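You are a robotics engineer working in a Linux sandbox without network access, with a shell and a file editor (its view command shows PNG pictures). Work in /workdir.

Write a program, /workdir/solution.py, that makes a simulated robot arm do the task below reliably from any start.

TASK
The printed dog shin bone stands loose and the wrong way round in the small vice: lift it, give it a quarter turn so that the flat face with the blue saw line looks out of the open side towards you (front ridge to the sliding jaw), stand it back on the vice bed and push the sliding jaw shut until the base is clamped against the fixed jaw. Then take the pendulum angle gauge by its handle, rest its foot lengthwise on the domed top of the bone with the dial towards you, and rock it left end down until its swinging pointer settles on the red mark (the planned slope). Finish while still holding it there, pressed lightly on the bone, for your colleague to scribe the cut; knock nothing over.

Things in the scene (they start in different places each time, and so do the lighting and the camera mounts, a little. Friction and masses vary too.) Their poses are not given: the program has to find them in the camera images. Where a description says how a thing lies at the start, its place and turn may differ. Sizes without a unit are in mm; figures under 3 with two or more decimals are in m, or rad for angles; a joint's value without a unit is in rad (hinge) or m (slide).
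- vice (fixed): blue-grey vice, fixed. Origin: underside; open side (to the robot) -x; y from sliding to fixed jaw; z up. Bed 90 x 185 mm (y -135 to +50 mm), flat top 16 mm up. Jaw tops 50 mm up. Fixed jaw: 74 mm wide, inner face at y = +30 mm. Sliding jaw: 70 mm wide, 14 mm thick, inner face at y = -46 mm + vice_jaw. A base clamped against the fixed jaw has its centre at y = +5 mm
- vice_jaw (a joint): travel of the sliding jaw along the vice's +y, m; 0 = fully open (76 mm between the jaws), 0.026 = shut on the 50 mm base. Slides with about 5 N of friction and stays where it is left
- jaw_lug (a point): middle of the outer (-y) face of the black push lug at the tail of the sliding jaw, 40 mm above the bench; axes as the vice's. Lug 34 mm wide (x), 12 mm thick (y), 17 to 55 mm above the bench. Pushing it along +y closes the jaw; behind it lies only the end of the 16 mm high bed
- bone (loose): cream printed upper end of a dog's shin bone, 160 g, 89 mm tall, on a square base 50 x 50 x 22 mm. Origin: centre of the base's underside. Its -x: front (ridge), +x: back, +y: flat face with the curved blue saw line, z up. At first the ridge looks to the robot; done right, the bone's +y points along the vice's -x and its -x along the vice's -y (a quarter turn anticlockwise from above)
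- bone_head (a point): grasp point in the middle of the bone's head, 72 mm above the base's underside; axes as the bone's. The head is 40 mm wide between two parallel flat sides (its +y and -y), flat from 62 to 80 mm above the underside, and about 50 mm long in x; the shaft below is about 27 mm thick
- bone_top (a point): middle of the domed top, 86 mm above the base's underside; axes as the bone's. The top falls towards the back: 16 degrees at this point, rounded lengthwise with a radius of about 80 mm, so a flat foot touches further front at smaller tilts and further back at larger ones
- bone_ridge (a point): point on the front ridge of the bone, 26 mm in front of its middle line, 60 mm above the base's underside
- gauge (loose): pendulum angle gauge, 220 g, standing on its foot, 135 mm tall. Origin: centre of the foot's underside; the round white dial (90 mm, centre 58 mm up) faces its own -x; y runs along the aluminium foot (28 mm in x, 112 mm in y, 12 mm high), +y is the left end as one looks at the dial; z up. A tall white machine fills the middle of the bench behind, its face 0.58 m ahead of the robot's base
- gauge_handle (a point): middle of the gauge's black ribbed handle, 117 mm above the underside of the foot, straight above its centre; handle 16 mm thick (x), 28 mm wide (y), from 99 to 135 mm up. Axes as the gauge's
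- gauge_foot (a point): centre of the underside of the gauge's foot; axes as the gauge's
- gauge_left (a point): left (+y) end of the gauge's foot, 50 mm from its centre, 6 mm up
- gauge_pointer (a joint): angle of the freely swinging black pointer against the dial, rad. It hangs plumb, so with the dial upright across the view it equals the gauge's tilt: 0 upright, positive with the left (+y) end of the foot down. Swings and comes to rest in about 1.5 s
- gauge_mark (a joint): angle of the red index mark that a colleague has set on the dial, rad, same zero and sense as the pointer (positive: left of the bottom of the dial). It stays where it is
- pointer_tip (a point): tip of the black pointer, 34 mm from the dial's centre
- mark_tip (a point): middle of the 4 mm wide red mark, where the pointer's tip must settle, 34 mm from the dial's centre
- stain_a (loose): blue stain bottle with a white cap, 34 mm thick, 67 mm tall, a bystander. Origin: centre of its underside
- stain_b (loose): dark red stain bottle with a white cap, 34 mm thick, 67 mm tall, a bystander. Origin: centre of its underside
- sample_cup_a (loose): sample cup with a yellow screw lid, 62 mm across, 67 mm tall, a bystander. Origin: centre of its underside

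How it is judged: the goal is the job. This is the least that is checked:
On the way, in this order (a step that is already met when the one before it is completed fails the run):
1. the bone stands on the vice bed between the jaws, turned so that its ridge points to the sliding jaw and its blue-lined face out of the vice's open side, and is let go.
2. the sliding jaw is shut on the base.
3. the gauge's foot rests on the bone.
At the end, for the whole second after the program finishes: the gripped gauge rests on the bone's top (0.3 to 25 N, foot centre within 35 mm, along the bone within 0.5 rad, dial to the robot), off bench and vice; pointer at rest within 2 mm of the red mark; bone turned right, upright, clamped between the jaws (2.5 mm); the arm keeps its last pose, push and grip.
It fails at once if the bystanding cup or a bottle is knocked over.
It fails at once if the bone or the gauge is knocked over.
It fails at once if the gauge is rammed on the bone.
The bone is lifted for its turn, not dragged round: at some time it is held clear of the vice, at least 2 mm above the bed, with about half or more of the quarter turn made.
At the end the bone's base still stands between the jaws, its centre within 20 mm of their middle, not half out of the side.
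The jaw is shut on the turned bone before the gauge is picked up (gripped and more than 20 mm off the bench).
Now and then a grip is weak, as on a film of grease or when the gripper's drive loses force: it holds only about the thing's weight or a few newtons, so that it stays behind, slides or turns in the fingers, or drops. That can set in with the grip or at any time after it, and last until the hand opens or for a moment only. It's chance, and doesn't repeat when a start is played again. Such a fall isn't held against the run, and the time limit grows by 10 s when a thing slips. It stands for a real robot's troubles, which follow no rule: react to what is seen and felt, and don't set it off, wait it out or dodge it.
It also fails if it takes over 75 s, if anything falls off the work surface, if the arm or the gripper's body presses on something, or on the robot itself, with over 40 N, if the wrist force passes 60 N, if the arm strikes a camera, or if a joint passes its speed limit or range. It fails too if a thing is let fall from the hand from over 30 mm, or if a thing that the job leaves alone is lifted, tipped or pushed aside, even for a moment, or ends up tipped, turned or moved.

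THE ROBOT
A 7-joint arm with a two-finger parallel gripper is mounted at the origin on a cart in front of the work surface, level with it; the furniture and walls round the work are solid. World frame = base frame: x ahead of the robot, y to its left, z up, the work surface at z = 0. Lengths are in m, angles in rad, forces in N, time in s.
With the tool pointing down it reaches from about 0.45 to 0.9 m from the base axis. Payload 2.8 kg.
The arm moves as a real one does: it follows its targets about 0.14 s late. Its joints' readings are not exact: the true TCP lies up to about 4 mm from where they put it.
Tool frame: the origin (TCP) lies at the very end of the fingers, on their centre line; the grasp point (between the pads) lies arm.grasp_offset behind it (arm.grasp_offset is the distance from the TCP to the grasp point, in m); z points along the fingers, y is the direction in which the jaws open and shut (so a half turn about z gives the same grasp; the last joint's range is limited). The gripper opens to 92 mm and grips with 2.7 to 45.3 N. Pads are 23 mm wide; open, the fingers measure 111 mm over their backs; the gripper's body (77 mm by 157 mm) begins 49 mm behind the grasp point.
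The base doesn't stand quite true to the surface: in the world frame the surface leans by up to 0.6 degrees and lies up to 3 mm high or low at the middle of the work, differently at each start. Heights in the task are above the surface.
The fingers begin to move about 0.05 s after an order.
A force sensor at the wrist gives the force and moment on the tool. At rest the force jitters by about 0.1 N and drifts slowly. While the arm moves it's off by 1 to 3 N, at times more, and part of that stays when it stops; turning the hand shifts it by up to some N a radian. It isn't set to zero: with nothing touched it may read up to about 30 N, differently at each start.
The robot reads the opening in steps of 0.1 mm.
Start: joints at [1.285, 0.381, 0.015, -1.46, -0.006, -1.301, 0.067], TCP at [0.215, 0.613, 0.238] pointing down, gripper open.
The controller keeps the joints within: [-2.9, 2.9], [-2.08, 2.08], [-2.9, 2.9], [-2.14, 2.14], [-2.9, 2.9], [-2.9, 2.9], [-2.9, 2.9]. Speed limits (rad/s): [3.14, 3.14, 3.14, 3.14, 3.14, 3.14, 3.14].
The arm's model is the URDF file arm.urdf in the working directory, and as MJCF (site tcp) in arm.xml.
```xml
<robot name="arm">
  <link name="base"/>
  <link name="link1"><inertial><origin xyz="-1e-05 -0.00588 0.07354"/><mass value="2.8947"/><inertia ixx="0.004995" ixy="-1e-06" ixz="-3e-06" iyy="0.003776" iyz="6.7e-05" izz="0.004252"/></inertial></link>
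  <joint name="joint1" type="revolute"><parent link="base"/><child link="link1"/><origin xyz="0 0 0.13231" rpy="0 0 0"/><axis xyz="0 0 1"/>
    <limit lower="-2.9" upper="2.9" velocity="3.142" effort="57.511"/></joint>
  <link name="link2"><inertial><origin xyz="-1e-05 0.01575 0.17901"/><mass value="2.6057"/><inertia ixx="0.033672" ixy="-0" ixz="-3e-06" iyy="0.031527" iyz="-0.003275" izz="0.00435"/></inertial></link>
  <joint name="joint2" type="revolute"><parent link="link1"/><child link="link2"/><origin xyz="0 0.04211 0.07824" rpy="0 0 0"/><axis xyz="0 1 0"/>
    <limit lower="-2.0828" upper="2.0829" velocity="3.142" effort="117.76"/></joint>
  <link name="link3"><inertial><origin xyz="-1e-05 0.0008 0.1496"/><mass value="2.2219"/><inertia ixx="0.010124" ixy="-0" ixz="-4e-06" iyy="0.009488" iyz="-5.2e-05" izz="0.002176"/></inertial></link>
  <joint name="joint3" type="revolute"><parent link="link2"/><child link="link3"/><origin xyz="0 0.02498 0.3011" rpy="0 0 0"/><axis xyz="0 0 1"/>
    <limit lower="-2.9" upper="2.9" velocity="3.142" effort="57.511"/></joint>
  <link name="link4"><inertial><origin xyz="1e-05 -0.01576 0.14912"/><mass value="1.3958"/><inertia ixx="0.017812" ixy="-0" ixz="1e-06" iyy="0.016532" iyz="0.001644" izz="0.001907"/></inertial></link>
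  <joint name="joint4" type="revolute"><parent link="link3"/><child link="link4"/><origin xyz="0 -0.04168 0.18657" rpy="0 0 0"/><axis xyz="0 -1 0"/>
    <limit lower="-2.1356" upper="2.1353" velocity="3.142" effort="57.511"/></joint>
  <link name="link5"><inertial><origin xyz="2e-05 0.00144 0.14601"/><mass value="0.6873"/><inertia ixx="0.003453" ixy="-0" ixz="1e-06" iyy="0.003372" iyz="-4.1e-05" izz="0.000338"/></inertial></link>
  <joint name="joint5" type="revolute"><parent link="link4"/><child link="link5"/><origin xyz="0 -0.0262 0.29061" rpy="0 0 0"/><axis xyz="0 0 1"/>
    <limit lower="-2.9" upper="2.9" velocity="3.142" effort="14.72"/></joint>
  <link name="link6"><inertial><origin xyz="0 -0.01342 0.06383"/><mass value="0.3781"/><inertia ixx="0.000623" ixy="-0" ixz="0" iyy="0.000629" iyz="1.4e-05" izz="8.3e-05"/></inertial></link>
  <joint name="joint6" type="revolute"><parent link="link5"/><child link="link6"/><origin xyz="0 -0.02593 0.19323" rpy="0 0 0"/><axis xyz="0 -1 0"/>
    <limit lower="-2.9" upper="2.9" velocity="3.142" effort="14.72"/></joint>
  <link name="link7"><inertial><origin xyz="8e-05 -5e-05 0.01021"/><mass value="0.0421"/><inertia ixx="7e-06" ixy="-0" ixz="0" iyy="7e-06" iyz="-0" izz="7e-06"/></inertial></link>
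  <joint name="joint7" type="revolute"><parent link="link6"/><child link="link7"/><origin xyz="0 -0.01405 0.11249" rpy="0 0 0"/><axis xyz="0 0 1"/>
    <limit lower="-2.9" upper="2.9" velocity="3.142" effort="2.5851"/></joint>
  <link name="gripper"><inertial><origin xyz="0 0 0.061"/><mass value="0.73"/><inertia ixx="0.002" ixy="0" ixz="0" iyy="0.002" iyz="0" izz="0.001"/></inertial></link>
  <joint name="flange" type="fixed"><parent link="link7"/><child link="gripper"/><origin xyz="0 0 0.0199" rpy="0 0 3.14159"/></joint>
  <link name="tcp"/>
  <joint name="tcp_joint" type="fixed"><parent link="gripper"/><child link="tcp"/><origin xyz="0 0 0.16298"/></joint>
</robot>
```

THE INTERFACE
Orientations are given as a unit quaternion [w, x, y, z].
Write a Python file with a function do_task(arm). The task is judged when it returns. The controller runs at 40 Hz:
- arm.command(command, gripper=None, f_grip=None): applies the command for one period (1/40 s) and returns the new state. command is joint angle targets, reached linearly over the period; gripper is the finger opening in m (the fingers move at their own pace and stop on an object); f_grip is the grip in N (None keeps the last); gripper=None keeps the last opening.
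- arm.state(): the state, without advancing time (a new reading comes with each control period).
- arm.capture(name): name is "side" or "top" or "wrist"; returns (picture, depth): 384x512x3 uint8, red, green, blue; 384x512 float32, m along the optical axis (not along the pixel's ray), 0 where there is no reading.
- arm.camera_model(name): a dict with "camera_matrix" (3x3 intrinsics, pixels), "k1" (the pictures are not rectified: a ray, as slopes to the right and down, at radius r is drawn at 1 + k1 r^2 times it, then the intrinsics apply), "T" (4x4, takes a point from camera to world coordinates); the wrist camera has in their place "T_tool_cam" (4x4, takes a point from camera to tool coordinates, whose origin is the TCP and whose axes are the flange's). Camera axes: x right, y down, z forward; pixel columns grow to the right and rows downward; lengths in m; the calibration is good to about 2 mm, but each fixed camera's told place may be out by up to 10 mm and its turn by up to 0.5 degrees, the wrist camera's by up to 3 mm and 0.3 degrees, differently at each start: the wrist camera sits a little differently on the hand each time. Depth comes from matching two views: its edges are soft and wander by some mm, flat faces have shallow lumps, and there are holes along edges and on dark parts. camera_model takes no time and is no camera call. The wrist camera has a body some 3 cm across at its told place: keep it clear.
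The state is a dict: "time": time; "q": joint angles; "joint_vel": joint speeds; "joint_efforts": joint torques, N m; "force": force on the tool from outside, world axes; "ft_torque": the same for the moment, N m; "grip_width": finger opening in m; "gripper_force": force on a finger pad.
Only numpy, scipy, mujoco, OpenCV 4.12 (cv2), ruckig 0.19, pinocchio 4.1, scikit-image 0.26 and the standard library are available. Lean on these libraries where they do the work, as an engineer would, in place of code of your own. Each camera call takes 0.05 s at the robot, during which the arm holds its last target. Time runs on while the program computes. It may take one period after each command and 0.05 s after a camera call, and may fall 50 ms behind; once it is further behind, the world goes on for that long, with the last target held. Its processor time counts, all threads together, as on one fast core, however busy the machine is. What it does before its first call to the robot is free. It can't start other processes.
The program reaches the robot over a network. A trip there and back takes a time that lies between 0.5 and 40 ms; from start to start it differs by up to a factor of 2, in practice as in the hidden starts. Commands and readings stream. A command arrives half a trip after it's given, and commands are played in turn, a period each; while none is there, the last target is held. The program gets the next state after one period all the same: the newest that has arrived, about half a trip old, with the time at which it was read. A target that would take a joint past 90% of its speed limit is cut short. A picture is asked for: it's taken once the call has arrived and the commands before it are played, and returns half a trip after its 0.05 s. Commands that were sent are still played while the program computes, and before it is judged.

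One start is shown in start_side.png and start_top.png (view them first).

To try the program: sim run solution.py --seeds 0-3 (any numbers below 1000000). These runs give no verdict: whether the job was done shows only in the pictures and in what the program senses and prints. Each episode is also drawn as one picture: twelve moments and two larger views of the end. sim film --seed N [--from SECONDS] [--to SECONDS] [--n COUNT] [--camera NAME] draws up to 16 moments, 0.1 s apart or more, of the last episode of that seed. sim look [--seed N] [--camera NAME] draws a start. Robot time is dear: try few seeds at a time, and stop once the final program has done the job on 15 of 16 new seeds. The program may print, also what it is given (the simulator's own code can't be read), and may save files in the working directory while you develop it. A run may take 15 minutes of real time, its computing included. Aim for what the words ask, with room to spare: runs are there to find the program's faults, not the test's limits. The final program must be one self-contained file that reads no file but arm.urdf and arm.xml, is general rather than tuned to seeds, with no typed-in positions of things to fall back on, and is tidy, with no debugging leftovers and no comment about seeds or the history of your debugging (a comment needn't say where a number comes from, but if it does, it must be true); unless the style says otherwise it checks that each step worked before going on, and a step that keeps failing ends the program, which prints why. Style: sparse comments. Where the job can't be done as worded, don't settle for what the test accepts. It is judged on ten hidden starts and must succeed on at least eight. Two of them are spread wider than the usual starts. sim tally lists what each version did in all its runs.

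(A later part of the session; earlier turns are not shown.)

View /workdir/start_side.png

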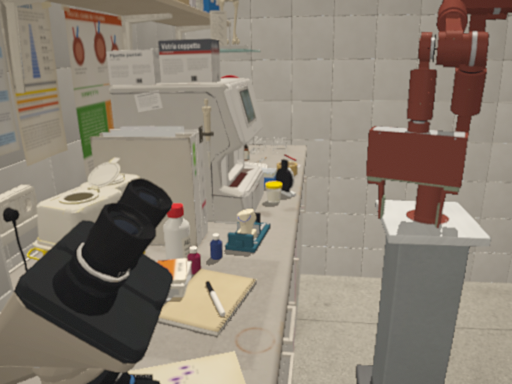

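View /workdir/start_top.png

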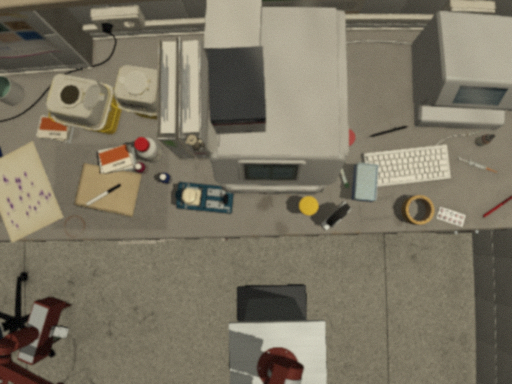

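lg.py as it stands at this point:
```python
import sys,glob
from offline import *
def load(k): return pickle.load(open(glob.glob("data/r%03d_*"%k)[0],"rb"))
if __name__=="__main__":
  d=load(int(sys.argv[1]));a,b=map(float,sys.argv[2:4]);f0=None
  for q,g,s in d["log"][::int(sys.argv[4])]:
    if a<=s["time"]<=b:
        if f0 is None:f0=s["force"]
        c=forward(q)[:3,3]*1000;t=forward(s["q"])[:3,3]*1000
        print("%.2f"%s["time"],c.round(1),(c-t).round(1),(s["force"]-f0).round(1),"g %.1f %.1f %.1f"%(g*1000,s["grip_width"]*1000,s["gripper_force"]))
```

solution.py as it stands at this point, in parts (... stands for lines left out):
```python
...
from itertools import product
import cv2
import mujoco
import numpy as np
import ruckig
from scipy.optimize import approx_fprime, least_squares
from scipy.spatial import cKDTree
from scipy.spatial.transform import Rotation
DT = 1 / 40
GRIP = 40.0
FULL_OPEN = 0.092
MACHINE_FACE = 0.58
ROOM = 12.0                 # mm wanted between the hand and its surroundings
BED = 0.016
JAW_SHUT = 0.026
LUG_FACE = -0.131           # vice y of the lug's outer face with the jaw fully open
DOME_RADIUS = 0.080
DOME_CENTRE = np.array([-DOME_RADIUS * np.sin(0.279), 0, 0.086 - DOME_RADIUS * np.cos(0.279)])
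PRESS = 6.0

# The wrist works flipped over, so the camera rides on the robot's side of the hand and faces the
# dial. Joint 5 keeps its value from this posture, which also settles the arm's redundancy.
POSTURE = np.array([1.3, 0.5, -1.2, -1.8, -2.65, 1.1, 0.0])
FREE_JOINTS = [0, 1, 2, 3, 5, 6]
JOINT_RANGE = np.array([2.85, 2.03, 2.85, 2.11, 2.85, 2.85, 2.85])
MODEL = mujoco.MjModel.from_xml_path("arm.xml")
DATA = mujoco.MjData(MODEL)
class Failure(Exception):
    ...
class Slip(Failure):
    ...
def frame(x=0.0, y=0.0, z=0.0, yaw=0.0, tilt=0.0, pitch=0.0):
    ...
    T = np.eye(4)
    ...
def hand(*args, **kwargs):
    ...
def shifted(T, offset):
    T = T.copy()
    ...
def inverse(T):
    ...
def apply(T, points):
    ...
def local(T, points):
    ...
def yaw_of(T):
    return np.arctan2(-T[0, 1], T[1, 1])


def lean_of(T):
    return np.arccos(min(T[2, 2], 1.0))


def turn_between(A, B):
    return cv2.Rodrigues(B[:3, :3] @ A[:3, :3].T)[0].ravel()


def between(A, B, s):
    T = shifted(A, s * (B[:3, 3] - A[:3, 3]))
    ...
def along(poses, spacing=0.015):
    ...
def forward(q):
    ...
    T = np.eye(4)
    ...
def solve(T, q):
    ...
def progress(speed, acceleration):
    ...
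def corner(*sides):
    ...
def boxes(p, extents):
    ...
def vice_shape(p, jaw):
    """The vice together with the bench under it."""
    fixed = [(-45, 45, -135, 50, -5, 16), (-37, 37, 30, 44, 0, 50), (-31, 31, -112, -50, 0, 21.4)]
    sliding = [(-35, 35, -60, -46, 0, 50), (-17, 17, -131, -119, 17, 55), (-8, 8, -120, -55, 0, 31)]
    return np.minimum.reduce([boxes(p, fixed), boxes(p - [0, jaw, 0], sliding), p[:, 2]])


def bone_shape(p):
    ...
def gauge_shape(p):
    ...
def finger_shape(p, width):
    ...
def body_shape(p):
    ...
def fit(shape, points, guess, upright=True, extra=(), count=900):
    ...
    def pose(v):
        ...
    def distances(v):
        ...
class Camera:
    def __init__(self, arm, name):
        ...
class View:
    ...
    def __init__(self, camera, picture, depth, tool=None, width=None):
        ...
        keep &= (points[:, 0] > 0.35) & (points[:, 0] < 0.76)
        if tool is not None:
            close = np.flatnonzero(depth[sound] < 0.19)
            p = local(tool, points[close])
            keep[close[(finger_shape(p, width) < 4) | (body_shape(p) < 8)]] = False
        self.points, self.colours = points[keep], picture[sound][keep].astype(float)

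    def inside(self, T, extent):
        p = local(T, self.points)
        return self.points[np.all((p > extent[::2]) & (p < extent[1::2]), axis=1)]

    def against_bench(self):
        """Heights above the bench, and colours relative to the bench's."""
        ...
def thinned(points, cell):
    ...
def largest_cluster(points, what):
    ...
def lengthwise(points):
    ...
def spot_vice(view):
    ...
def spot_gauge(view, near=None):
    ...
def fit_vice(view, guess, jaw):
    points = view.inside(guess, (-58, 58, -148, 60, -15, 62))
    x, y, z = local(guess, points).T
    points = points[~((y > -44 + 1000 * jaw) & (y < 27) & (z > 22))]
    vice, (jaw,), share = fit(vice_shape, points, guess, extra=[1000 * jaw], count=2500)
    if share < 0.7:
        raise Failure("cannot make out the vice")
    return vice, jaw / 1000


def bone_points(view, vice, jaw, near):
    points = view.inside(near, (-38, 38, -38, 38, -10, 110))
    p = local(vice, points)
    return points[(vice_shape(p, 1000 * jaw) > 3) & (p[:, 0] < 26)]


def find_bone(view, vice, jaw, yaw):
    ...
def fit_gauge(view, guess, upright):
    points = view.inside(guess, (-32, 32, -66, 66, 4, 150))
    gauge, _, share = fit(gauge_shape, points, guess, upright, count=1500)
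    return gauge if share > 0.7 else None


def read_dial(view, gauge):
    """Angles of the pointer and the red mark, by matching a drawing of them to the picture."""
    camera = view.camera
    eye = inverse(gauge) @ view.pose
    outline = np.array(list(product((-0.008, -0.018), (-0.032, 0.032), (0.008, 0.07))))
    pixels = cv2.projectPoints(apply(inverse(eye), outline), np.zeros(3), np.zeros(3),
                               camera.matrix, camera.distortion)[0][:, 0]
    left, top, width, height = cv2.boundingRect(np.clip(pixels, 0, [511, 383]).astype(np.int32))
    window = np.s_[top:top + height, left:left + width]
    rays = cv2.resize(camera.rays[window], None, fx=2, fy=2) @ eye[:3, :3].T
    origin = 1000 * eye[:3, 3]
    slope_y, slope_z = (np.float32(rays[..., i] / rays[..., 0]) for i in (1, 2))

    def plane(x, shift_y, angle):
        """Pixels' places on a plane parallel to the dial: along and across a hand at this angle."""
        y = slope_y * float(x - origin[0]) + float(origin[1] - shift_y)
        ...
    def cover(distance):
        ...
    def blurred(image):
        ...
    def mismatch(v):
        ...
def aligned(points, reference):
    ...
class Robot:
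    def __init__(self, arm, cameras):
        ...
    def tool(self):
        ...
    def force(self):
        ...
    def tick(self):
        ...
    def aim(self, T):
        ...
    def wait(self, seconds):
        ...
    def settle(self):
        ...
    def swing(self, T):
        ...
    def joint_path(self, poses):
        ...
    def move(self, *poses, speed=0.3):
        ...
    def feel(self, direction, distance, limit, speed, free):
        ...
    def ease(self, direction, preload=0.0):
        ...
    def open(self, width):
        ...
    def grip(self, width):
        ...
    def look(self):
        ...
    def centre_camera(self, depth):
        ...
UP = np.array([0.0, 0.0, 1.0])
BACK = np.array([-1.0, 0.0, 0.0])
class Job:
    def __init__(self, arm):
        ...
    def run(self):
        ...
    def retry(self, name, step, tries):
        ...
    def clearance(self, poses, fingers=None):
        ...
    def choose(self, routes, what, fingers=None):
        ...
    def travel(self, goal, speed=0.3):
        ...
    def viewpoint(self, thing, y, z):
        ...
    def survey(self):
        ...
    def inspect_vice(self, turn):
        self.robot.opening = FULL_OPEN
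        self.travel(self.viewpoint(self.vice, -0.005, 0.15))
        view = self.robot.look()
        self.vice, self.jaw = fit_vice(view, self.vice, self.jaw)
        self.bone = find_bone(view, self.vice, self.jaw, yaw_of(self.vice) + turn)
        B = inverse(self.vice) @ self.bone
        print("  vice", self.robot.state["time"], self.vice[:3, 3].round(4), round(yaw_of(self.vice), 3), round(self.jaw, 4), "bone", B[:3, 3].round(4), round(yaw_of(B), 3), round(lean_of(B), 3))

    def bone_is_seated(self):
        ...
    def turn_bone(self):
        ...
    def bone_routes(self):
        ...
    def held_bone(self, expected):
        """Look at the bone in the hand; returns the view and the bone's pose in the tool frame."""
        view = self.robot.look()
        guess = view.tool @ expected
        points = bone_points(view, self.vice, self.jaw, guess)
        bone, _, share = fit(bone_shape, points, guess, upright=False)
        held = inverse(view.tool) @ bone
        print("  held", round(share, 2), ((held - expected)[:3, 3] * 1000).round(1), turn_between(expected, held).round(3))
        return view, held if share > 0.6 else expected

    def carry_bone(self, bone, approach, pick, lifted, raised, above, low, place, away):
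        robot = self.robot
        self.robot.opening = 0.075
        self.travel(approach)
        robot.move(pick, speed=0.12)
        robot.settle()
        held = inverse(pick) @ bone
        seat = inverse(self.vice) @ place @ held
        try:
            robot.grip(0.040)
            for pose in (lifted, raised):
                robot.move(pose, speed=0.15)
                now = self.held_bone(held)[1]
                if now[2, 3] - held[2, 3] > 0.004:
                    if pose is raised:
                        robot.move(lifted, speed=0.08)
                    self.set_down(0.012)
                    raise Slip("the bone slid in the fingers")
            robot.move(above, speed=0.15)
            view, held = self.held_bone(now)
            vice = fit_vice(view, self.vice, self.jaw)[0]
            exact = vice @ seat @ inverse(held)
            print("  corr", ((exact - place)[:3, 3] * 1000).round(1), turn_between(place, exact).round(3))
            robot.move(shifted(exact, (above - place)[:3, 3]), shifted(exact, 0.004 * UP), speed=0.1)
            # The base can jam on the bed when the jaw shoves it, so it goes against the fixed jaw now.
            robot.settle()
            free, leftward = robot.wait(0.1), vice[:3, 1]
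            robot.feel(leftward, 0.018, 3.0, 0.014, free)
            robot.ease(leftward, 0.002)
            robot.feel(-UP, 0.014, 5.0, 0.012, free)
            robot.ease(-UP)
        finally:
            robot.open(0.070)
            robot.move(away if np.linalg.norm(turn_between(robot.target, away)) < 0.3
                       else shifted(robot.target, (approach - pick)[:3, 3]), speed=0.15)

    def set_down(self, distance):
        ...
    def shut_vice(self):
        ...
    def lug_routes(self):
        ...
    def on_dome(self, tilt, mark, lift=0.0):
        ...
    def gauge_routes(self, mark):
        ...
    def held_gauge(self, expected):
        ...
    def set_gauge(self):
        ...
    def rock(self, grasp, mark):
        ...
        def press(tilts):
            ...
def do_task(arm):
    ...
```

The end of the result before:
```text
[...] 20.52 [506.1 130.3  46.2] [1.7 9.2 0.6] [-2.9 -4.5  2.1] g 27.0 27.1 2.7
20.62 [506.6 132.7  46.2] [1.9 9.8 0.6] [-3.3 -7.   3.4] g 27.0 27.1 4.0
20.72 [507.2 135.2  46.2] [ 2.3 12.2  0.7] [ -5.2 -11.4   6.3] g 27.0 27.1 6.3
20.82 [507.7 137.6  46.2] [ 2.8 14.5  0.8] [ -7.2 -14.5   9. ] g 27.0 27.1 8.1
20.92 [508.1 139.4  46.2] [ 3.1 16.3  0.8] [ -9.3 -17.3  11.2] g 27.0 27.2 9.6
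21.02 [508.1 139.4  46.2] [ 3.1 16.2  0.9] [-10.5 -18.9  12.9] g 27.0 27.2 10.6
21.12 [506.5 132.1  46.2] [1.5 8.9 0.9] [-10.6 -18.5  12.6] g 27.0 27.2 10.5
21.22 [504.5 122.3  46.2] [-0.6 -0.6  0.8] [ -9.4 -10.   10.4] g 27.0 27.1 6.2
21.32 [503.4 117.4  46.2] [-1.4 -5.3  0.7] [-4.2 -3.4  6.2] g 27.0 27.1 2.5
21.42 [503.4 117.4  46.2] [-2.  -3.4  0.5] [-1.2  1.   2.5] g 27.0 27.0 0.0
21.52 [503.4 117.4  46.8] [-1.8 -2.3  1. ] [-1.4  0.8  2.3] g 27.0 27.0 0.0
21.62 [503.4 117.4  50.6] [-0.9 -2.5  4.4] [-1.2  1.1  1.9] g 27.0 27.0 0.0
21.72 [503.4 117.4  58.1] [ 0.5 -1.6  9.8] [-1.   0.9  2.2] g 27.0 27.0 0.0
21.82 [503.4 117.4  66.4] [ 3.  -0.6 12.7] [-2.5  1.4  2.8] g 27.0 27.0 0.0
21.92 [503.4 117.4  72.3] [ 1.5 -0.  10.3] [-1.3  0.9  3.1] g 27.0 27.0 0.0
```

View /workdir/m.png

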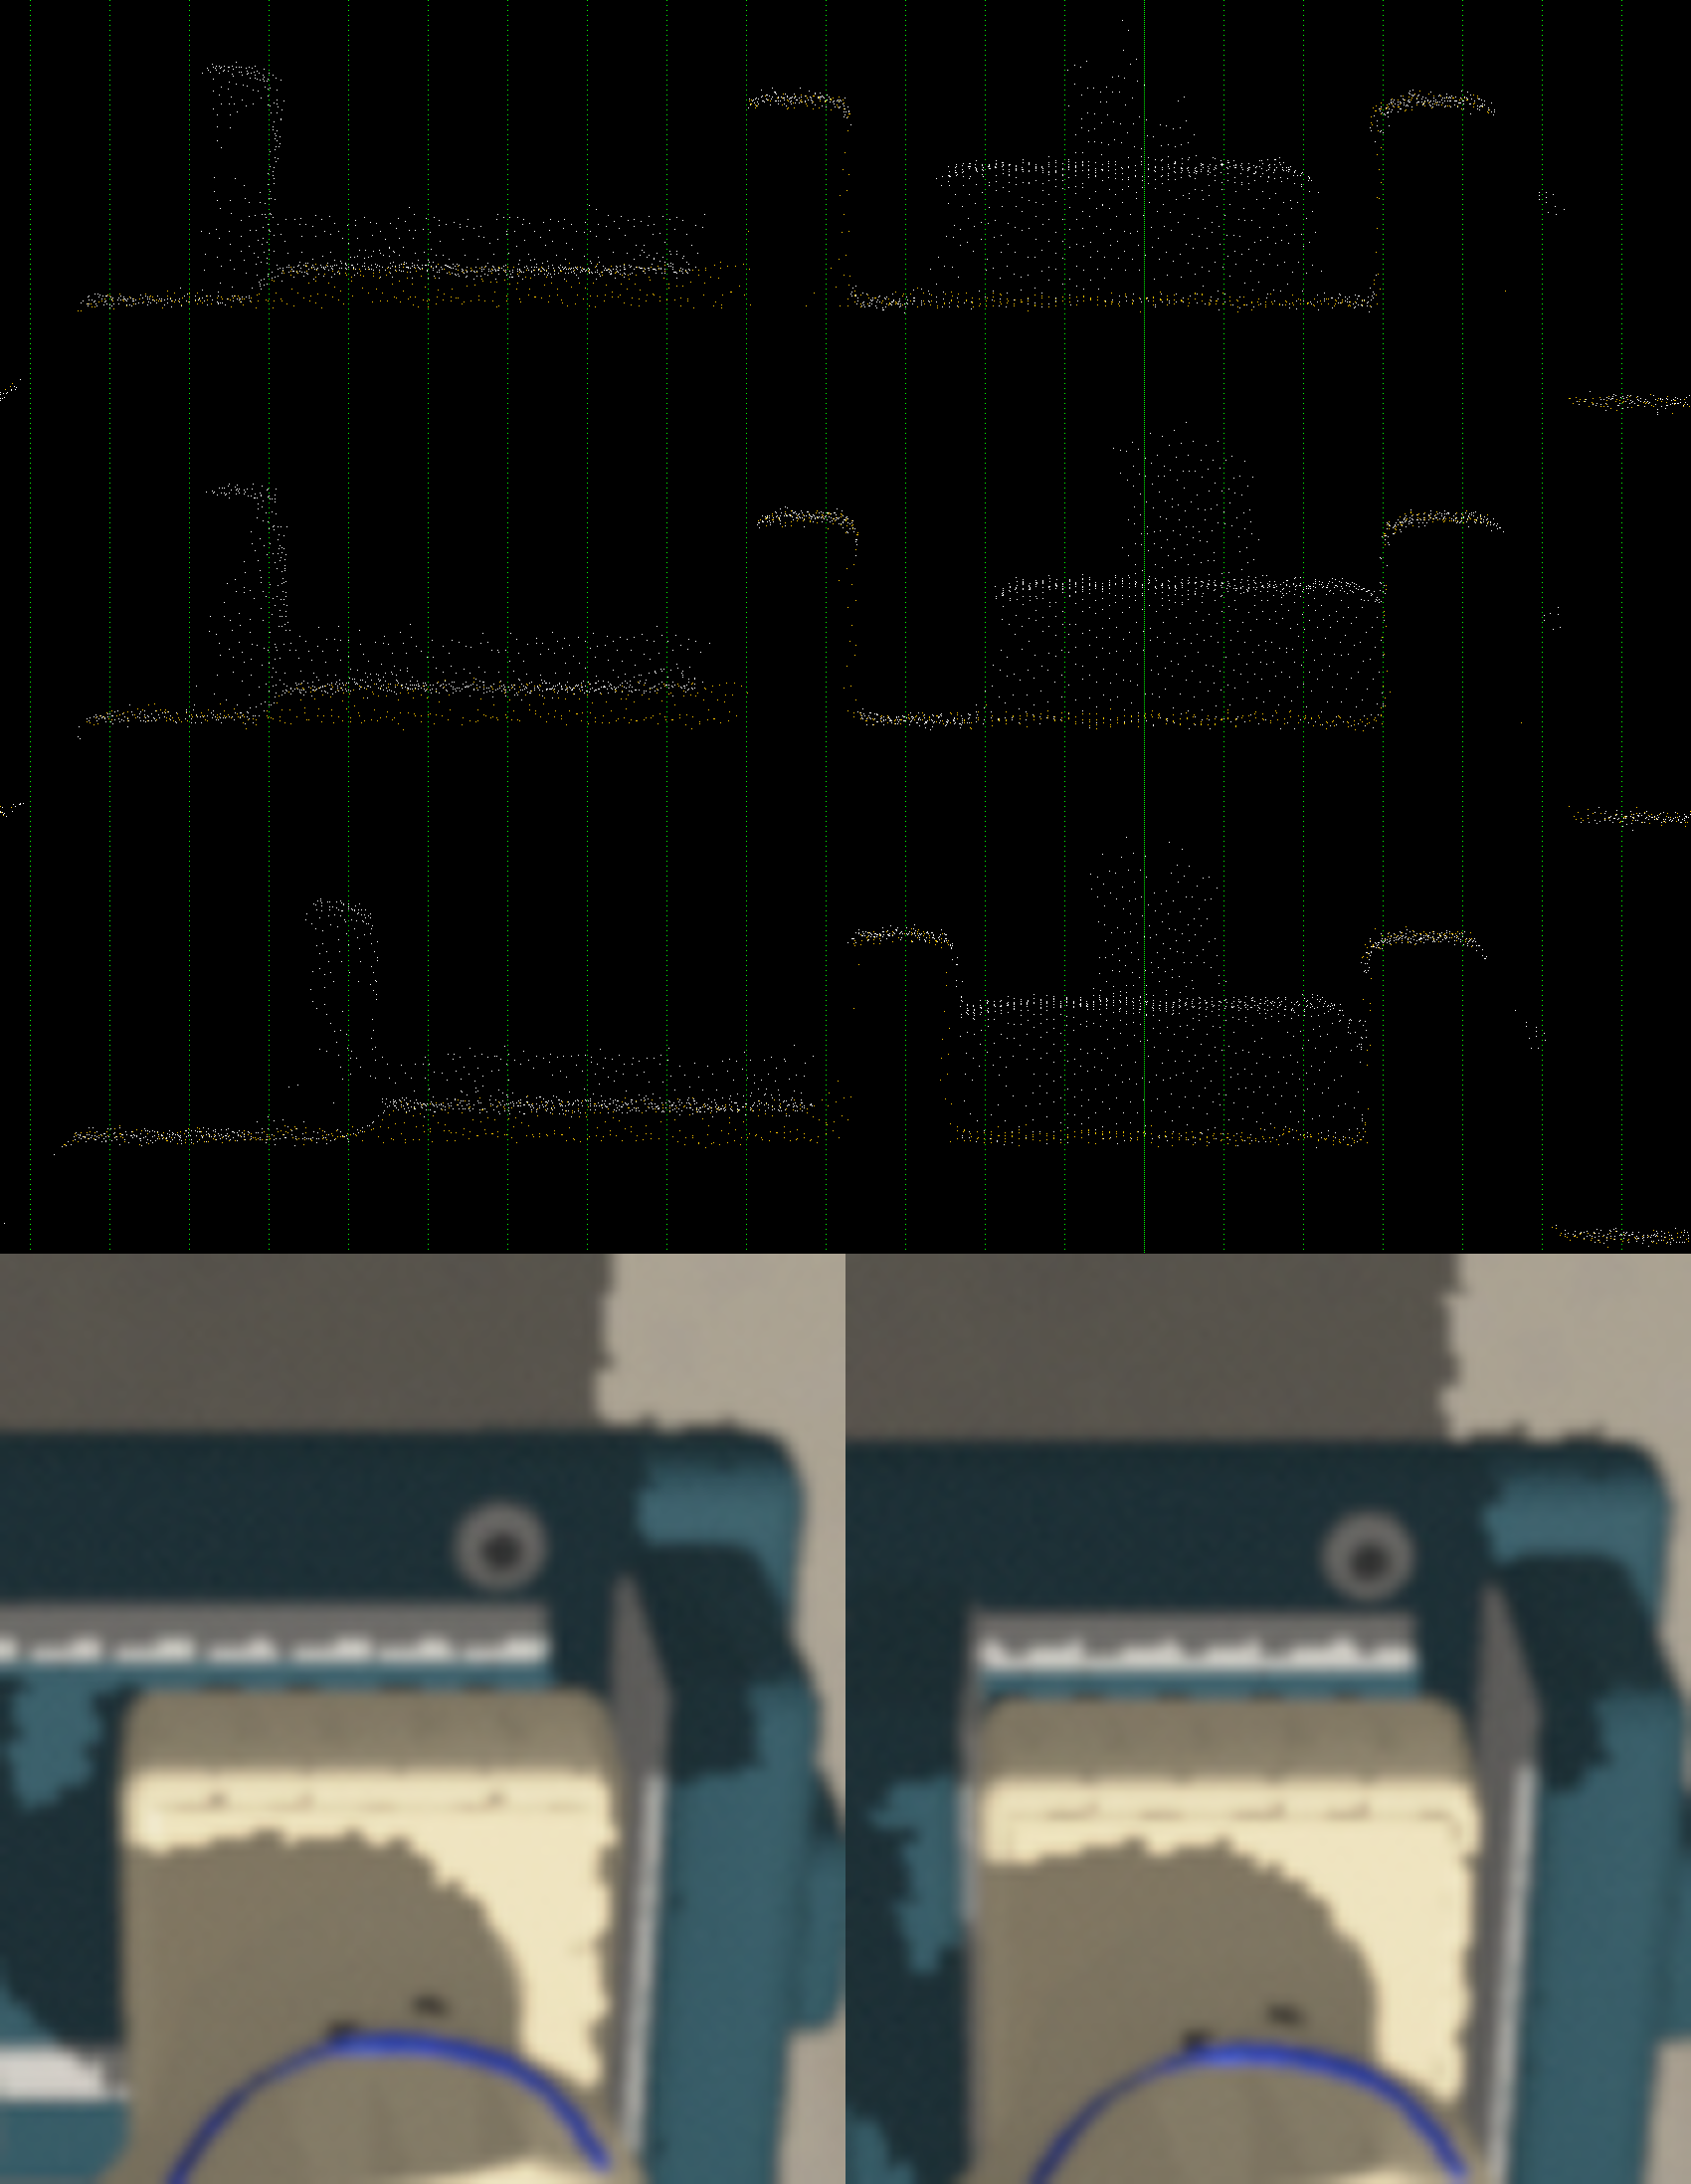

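```bash
cd /workdir; python - <<'E'
s=open("solution.py").read()
def rep(a,b):
    global s
    assert s.count(a)==1,a
    s=s.replace(a,b)
rep(''', (-31, 31, -112, -50, 0, 21.4)]
    sliding = [(-35, 35, -60, -46, 0, 50), (-17, 17, -131, -119, 17, 55), (-8, 8, -120, -55, 0, 31)]''',''']
    sliding = [(-35, 35, -60, -46, 0, 50), (-17, 17, -131, -119, 17, 55),
               (-8, 8, -120, -55, 0, 31), (-31, 31, -119, -55, 0, 21.4)]''')
a=s.index("            # The base can jam");b=s.index("        finally:")
s=s[:a]+"            self.set_down(0.016)\n"+s[b:]
rep('''    points = points[~((y > -44 + 1000 * jaw) & (y < 27) & (z > 22))]''','''    bone = (y > -47 + 1000 * jaw) & (y < 31) & (z > 20) & (np.abs(x) < 30)
    points = points[~bone & (x < 35)]''')
open("solution.py","w").write(s)
E
cat > v12.py <<'E'
from lg import *
for k in (0,1):
  d=load(k);cams={n:Camera(A(d["m"]),n) for n in d["m"]}
  W=[(c,s) for n,c,s in d["shots"] if n=="wrist"]
  R=Robot.__new__(Robot);R.cameras=cams;R.state=W[0][1];R.centre_camera(W[0][0][1])
  V=[View(cams["wrist"],*c,forward(s["q"]),s["grip_width"]) for c,s in W]
  for i,j in((1,.009),(2,.009),(5,.009),(6,.009),(7,.026),(8,.026),(9,.026)):
    g=spot_vice(V[i]) if i!=5 else v;v,j=fit_vice(V[i],g,j);print(i,g[:3,3]*1000,v[:3,3]*1000,round(yaw_of(v),3),round(j*1000,1),end=" ")
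    if i!=5: b=find_bone(V[i],v,j,yaw_of(v)+(i>5)*1.57);print(b[:3,3]*1000,(inverse(v)@b)[:3,3]*1000,end="")
    print()
E
python v12.py
```

```text
1 [521.294 210.449   0.   ] [522.011 209.288   5.028] -0.205 8.9 [525.898 206.733  20.846] [ 4.326 -1.71  15.819]
2 [520.534 212.897   0.   ] [523.378 212.616   5.104] -0.207 7.6 [526.817 208.705  20.556] [ 4.168 -3.122 15.452]
5 [523.378 212.616   5.104] [521.846 214.116   4.937] -0.205 9.3 
6 [519.908 213.345   0.   ] [523.227 211.695   5.222] -0.207 8.6 [524.505 212.521  20.823] [ 1.081  1.072 15.602]
7 [521.219 212.645   0.   ] [523.377 211.292   5.353] -0.207 23.0 [524.625 213.535  20.901] [ 0.76   2.452 15.547]
8 [521.294 212.684   0.   ] [523.693 213.098   5.337] -0.207 20.5 [523.786 214.106  20.835] [-0.116  1.006 15.498]
9 [521.189 212.622   0.   ] [523.693 212.657   5.325] -0.207 20.9 [522.808 213.665  20.885] [-1.074  0.803 15.56 ]
1 [520.418 210.848   0.   ] [522.137 209.303   4.923] -0.207 8.5 [525.916 207.407  20.547] [ 4.088 -1.077 15.624]
2 [520.783 213.577   0.   ] [523.556 213.082   5.023] -0.207 7.2 [526.996 208.81   20.506] [ 4.244 -3.474 15.483]
5 [523.556 213.082   5.023] [522.186 213.812   4.855] -0.202 9.5 
6 [521.318 212.22    0.   ] [523.376 212.57    5.149] -0.207 7.8 [527.516 214.834  20.74 ] [ 3.588  3.067 15.591]
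7 [521.235 212.596   0.   ] [523.237 211.033   5.257] -0.207 23.6 [527.656 213.71   20.82 ] [ 3.773  3.528 15.562]
8 [520.177 212.839   0.   ] [523.638 212.896   5.297] -0.205 21.3 [527.383 213.803  20.888] [ 3.483  1.651 15.591]
9 [521.285 212.333   0.   ] [523.724 212.827   5.308] -0.207 21.3 [527.253 213.311  20.782] [ 3.354  1.199 15.474]
```

```bash
cd /workdir; cat > v13.py <<'E'
from lg import *
d=load(1);cams={n:Camera(A(d["m"]),n) for n in d["m"]}
W=[(c,s) for n,c,s in d["shots"] if n=="wrist"]
R=Robot.__new__(Robot);R.cameras=cams;R.state=W[0][1];R.centre_camera(W[0][0][1])
V=[View(cams["wrist"],*c,forward(s["q"]),s["grip_width"]) for c,s in W]
v=frame(.5234,.2123,.0052,-.207);out=[]
for i in (6,7,9):
  for z,x0,x1 in((50,-40,-5),(38,-28,-5),(16,-48,-22)):
    y,x=np.meshgrid(np.arange(-140,60,1/9),np.arange(x0,x1,1/6));P=apply(inverse(V[i].pose)@v,np.c_[x.ravel(),y.ravel(),np.full(x.size,z)]/1000)
    uv=cv2.projectPoints(P,np.zeros(3),np.zeros(3),cams["wrist"].matrix,cams["wrist"].distortion)[0].reshape(*x.shape,2).astype(np.float32)
    o=cv2.convertScaleAbs(cv2.remap(np.ascontiguousarray(V[i].picture[...,::-1]),uv[...,0],uv[...,1],cv2.INTER_CUBIC),alpha=1.3);o[::3,::90]=(0,255,0);o[:,1260]=(0,0,255);o[-3:]=255;out.append(o)
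cv2.imwrite("m.png",np.vstack(out))
E
python v13.py
```

View /workdir/m.png

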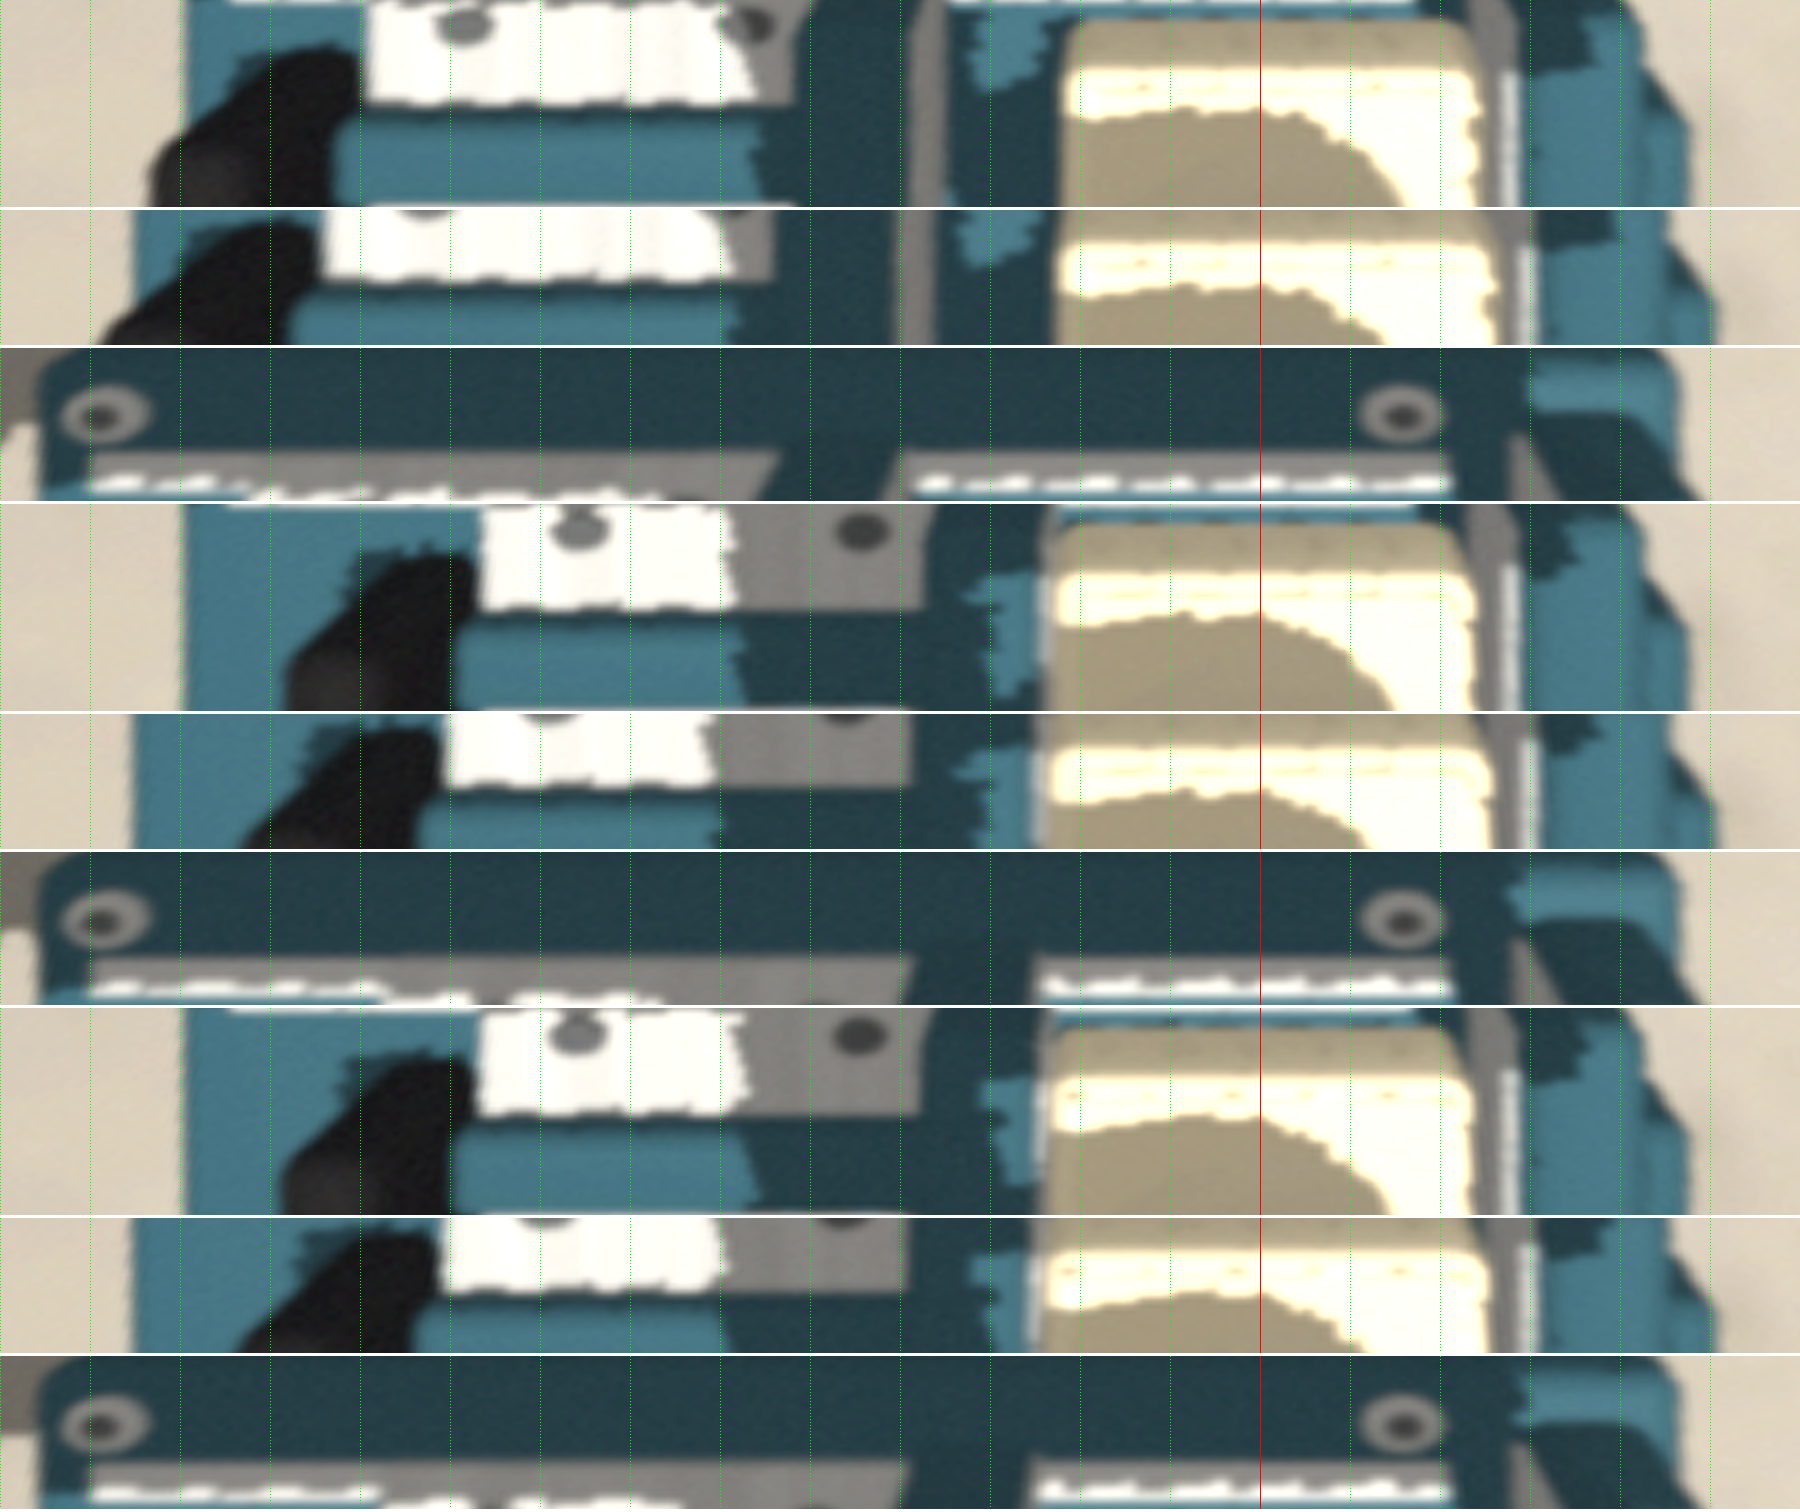

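```bash
cd /workdir; python - <<'E'
s=open("solution.py").read()
def rep(a,b):
    global s
    assert s.count(a)==1,a
    s=s.replace(a,b)
rep('''    def inside(self, T, extent):''','''    def pixels(self, points):
        seen = apply(inverse(self.pose), points)
        return cv2.projectPoints(seen, np.zeros(3), np.zeros(3), self.camera.matrix,
                                 self.camera.distortion)[0][:, 0].astype(np.float32)

    def inside(self, T, extent):''')
rep('''    pixels = cv2.projectPoints(apply(inverse(eye), outline), np.zeros(3), np.zeros(3),
                               camera.matrix, camera.distortion)[0][:, 0]
    left, top, width, height = cv2.boundingRect(np.clip(pixels, 0, [511, 383]).astype(np.int32))''','''    pixels = np.clip(view.pixels(apply(gauge, outline)), 0, [511, 383])
    left, top, width, height = cv2.boundingRect(pixels.astype(np.int32))''')
rep('''    camera = view.camera
    eye =''','''    eye =''')
rep("cv2.resize(camera.rays[window]","cv2.resize(view.camera.rays[window]")
rep('''def bone_points(''','''def sharpen_jaws(view, vice, jaw):
    """Depth edges wander, so take the jaws' places from their steel facings in the picture."""
    faces = []
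    for middle, inward in ((-0.053 + jaw, 1), (0.037, -1)):
        ys = middle + inward * np.arange(-0.002, 0.013, 0.0002)
        grid = np.array([(x, y, 0.05) for x in np.arange(-0.024, -0.012, 0.001) for y in ys])
        pixels = view.pixels(apply(vice, grid)).reshape(-1, len(ys), 2)
        strip = cv2.remap(view.picture.astype(np.float32), pixels, None, cv2.INTER_LINEAR).mean(axis=0)
        greyness = strip[:, 0] / strip[:, 2]
        steel = np.flatnonzero(greyness[10:] > 1.3 * np.median(greyness[:20]))
        if not len(steel):
            return vice, jaw
        faces.append(ys[10 + steel[0]] + inward * FACING)
    return vice @ frame(y=faces[1] - 0.030), 0.076 - (faces[1] - faces[0])


def bone_points(''')
rep("DOME_RADIUS = 0.080","FACING = 0.0018             # apparent thickness of a jaw's steel facing\nDOME_RADIUS = 0.080")
rep('''        self.vice, self.jaw = fit_vice(view, self.vice, self.jaw)
''','''        self.vice, self.jaw = sharpen_jaws(view, *fit_vice(view, self.vice, self.jaw))
''')
rep('''            view, held = self.held_bone(now)
            vice = fit_vice(view, self.vice, self.jaw)[0]
            exact = vice @ seat @ inverse(held)
''','''            exact = seat @ inverse(self.held_bone(now))
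''')
rep("seat = inverse(self.vice) @ place @ held","seat = place @ held")
rep("now = self.held_bone(held)[1]","now = self.held_bone(held)")
rep("return view, held if share > 0.6 else expected","return between_pads(held) if share > 0.6 else expected")
rep("Look at the bone in the hand; returns the view and the bone's pose in the tool frame.","The pose of the gripped bone in the tool frame.")
rep('''def turn_between(''','''def between_pads(held):
    """A gripped thing's pose in the tool frame, centred and squared as the pads force it to be."""
    pitch = np.arctan2(held[0, 2], -held[2, 2])
    return hand(held[0, 3], 0, held[2, 3], pitch=-pitch)


def turn_between(''')
open("solution.py","w").write(s)
E
sed -i 's/v,j=fit_vice(V\[i\],g,j);/v,j=sharpen_jaws(V[i],*fit_vice(V[i],g,j));/' v12.py; python v12.py
python -c "
from solution import *
h=inverse(frame(z=.07)@hand(pitch=.2)@frame(z=.01));print(abs(between_pads(h)-h).max())"
```

```text
1 [521.294 210.449   0.   ] [521.97  209.092   5.028] -0.205 10.3 [525.898 206.733  20.846] [ 4.326 -1.51  15.819]
2 [520.534 212.897   0.   ] [522.844 210.071   5.104] -0.207 10.8 [526.817 208.705  20.556] [ 4.168 -0.522 15.452]
5 [522.844 210.071   5.104] [523.056 213.68    4.921] -0.213 9.3 
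6 [519.908 213.345   0.   ] [522.815 209.738   5.222] -0.207 10.8 [524.4   211.893  20.802] [ 1.107  2.435 15.58 ]
7 [521.219 212.645   0.   ] [523.048 209.726   5.353] -0.207 24.6 [524.669 213.868  20.899] [ 0.735  4.387 15.546]
8 [521.294 212.684   0.   ] [522.996 209.77    5.337] -0.207 24.1 [523.772 213.467  20.799] [ 0.002  3.778 15.461]
9 [521.189 212.622   0.   ] [523.076 209.722   5.325] -0.207 23.7 [522.727 213.456  20.812] [-1.11   3.582 15.487]
1 [520.418 210.848   0.   ] [522.096 209.107   4.923] -0.207 10.3 [525.916 207.407  20.547] [ 4.088 -0.877 15.624]
2 [520.783 213.577   0.   ] [522.94  210.146   5.023] -0.207 10.6 [526.951 208.688  20.549] [ 4.225 -0.603 15.525]
5 [522.94  210.146   5.023] [522.998 213.55    4.852] -0.216 9.4 
6 [521.318 212.22    0.   ] [522.801 209.829   5.149] -0.207 10.6 [527.517 215.483  20.768] [ 3.455  6.502 15.619]
7 [521.235 212.596   0.   ] [522.991 209.858   5.257] -0.207 25.2 [527.686 214.061  20.849] [ 3.731  5.078 15.592]
8 [520.177 212.839   0.   ] [522.986 209.763   5.297] -0.205 24.9 [527.38  214.218  20.841] [ 3.395  5.257 15.544]
9 [521.285 212.333   0.   ] [523.067 209.695   5.308] -0.207 24.9 [527.246 213.22   20.772] [ 3.366  4.308 15.464]
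0.39733866159012243
```

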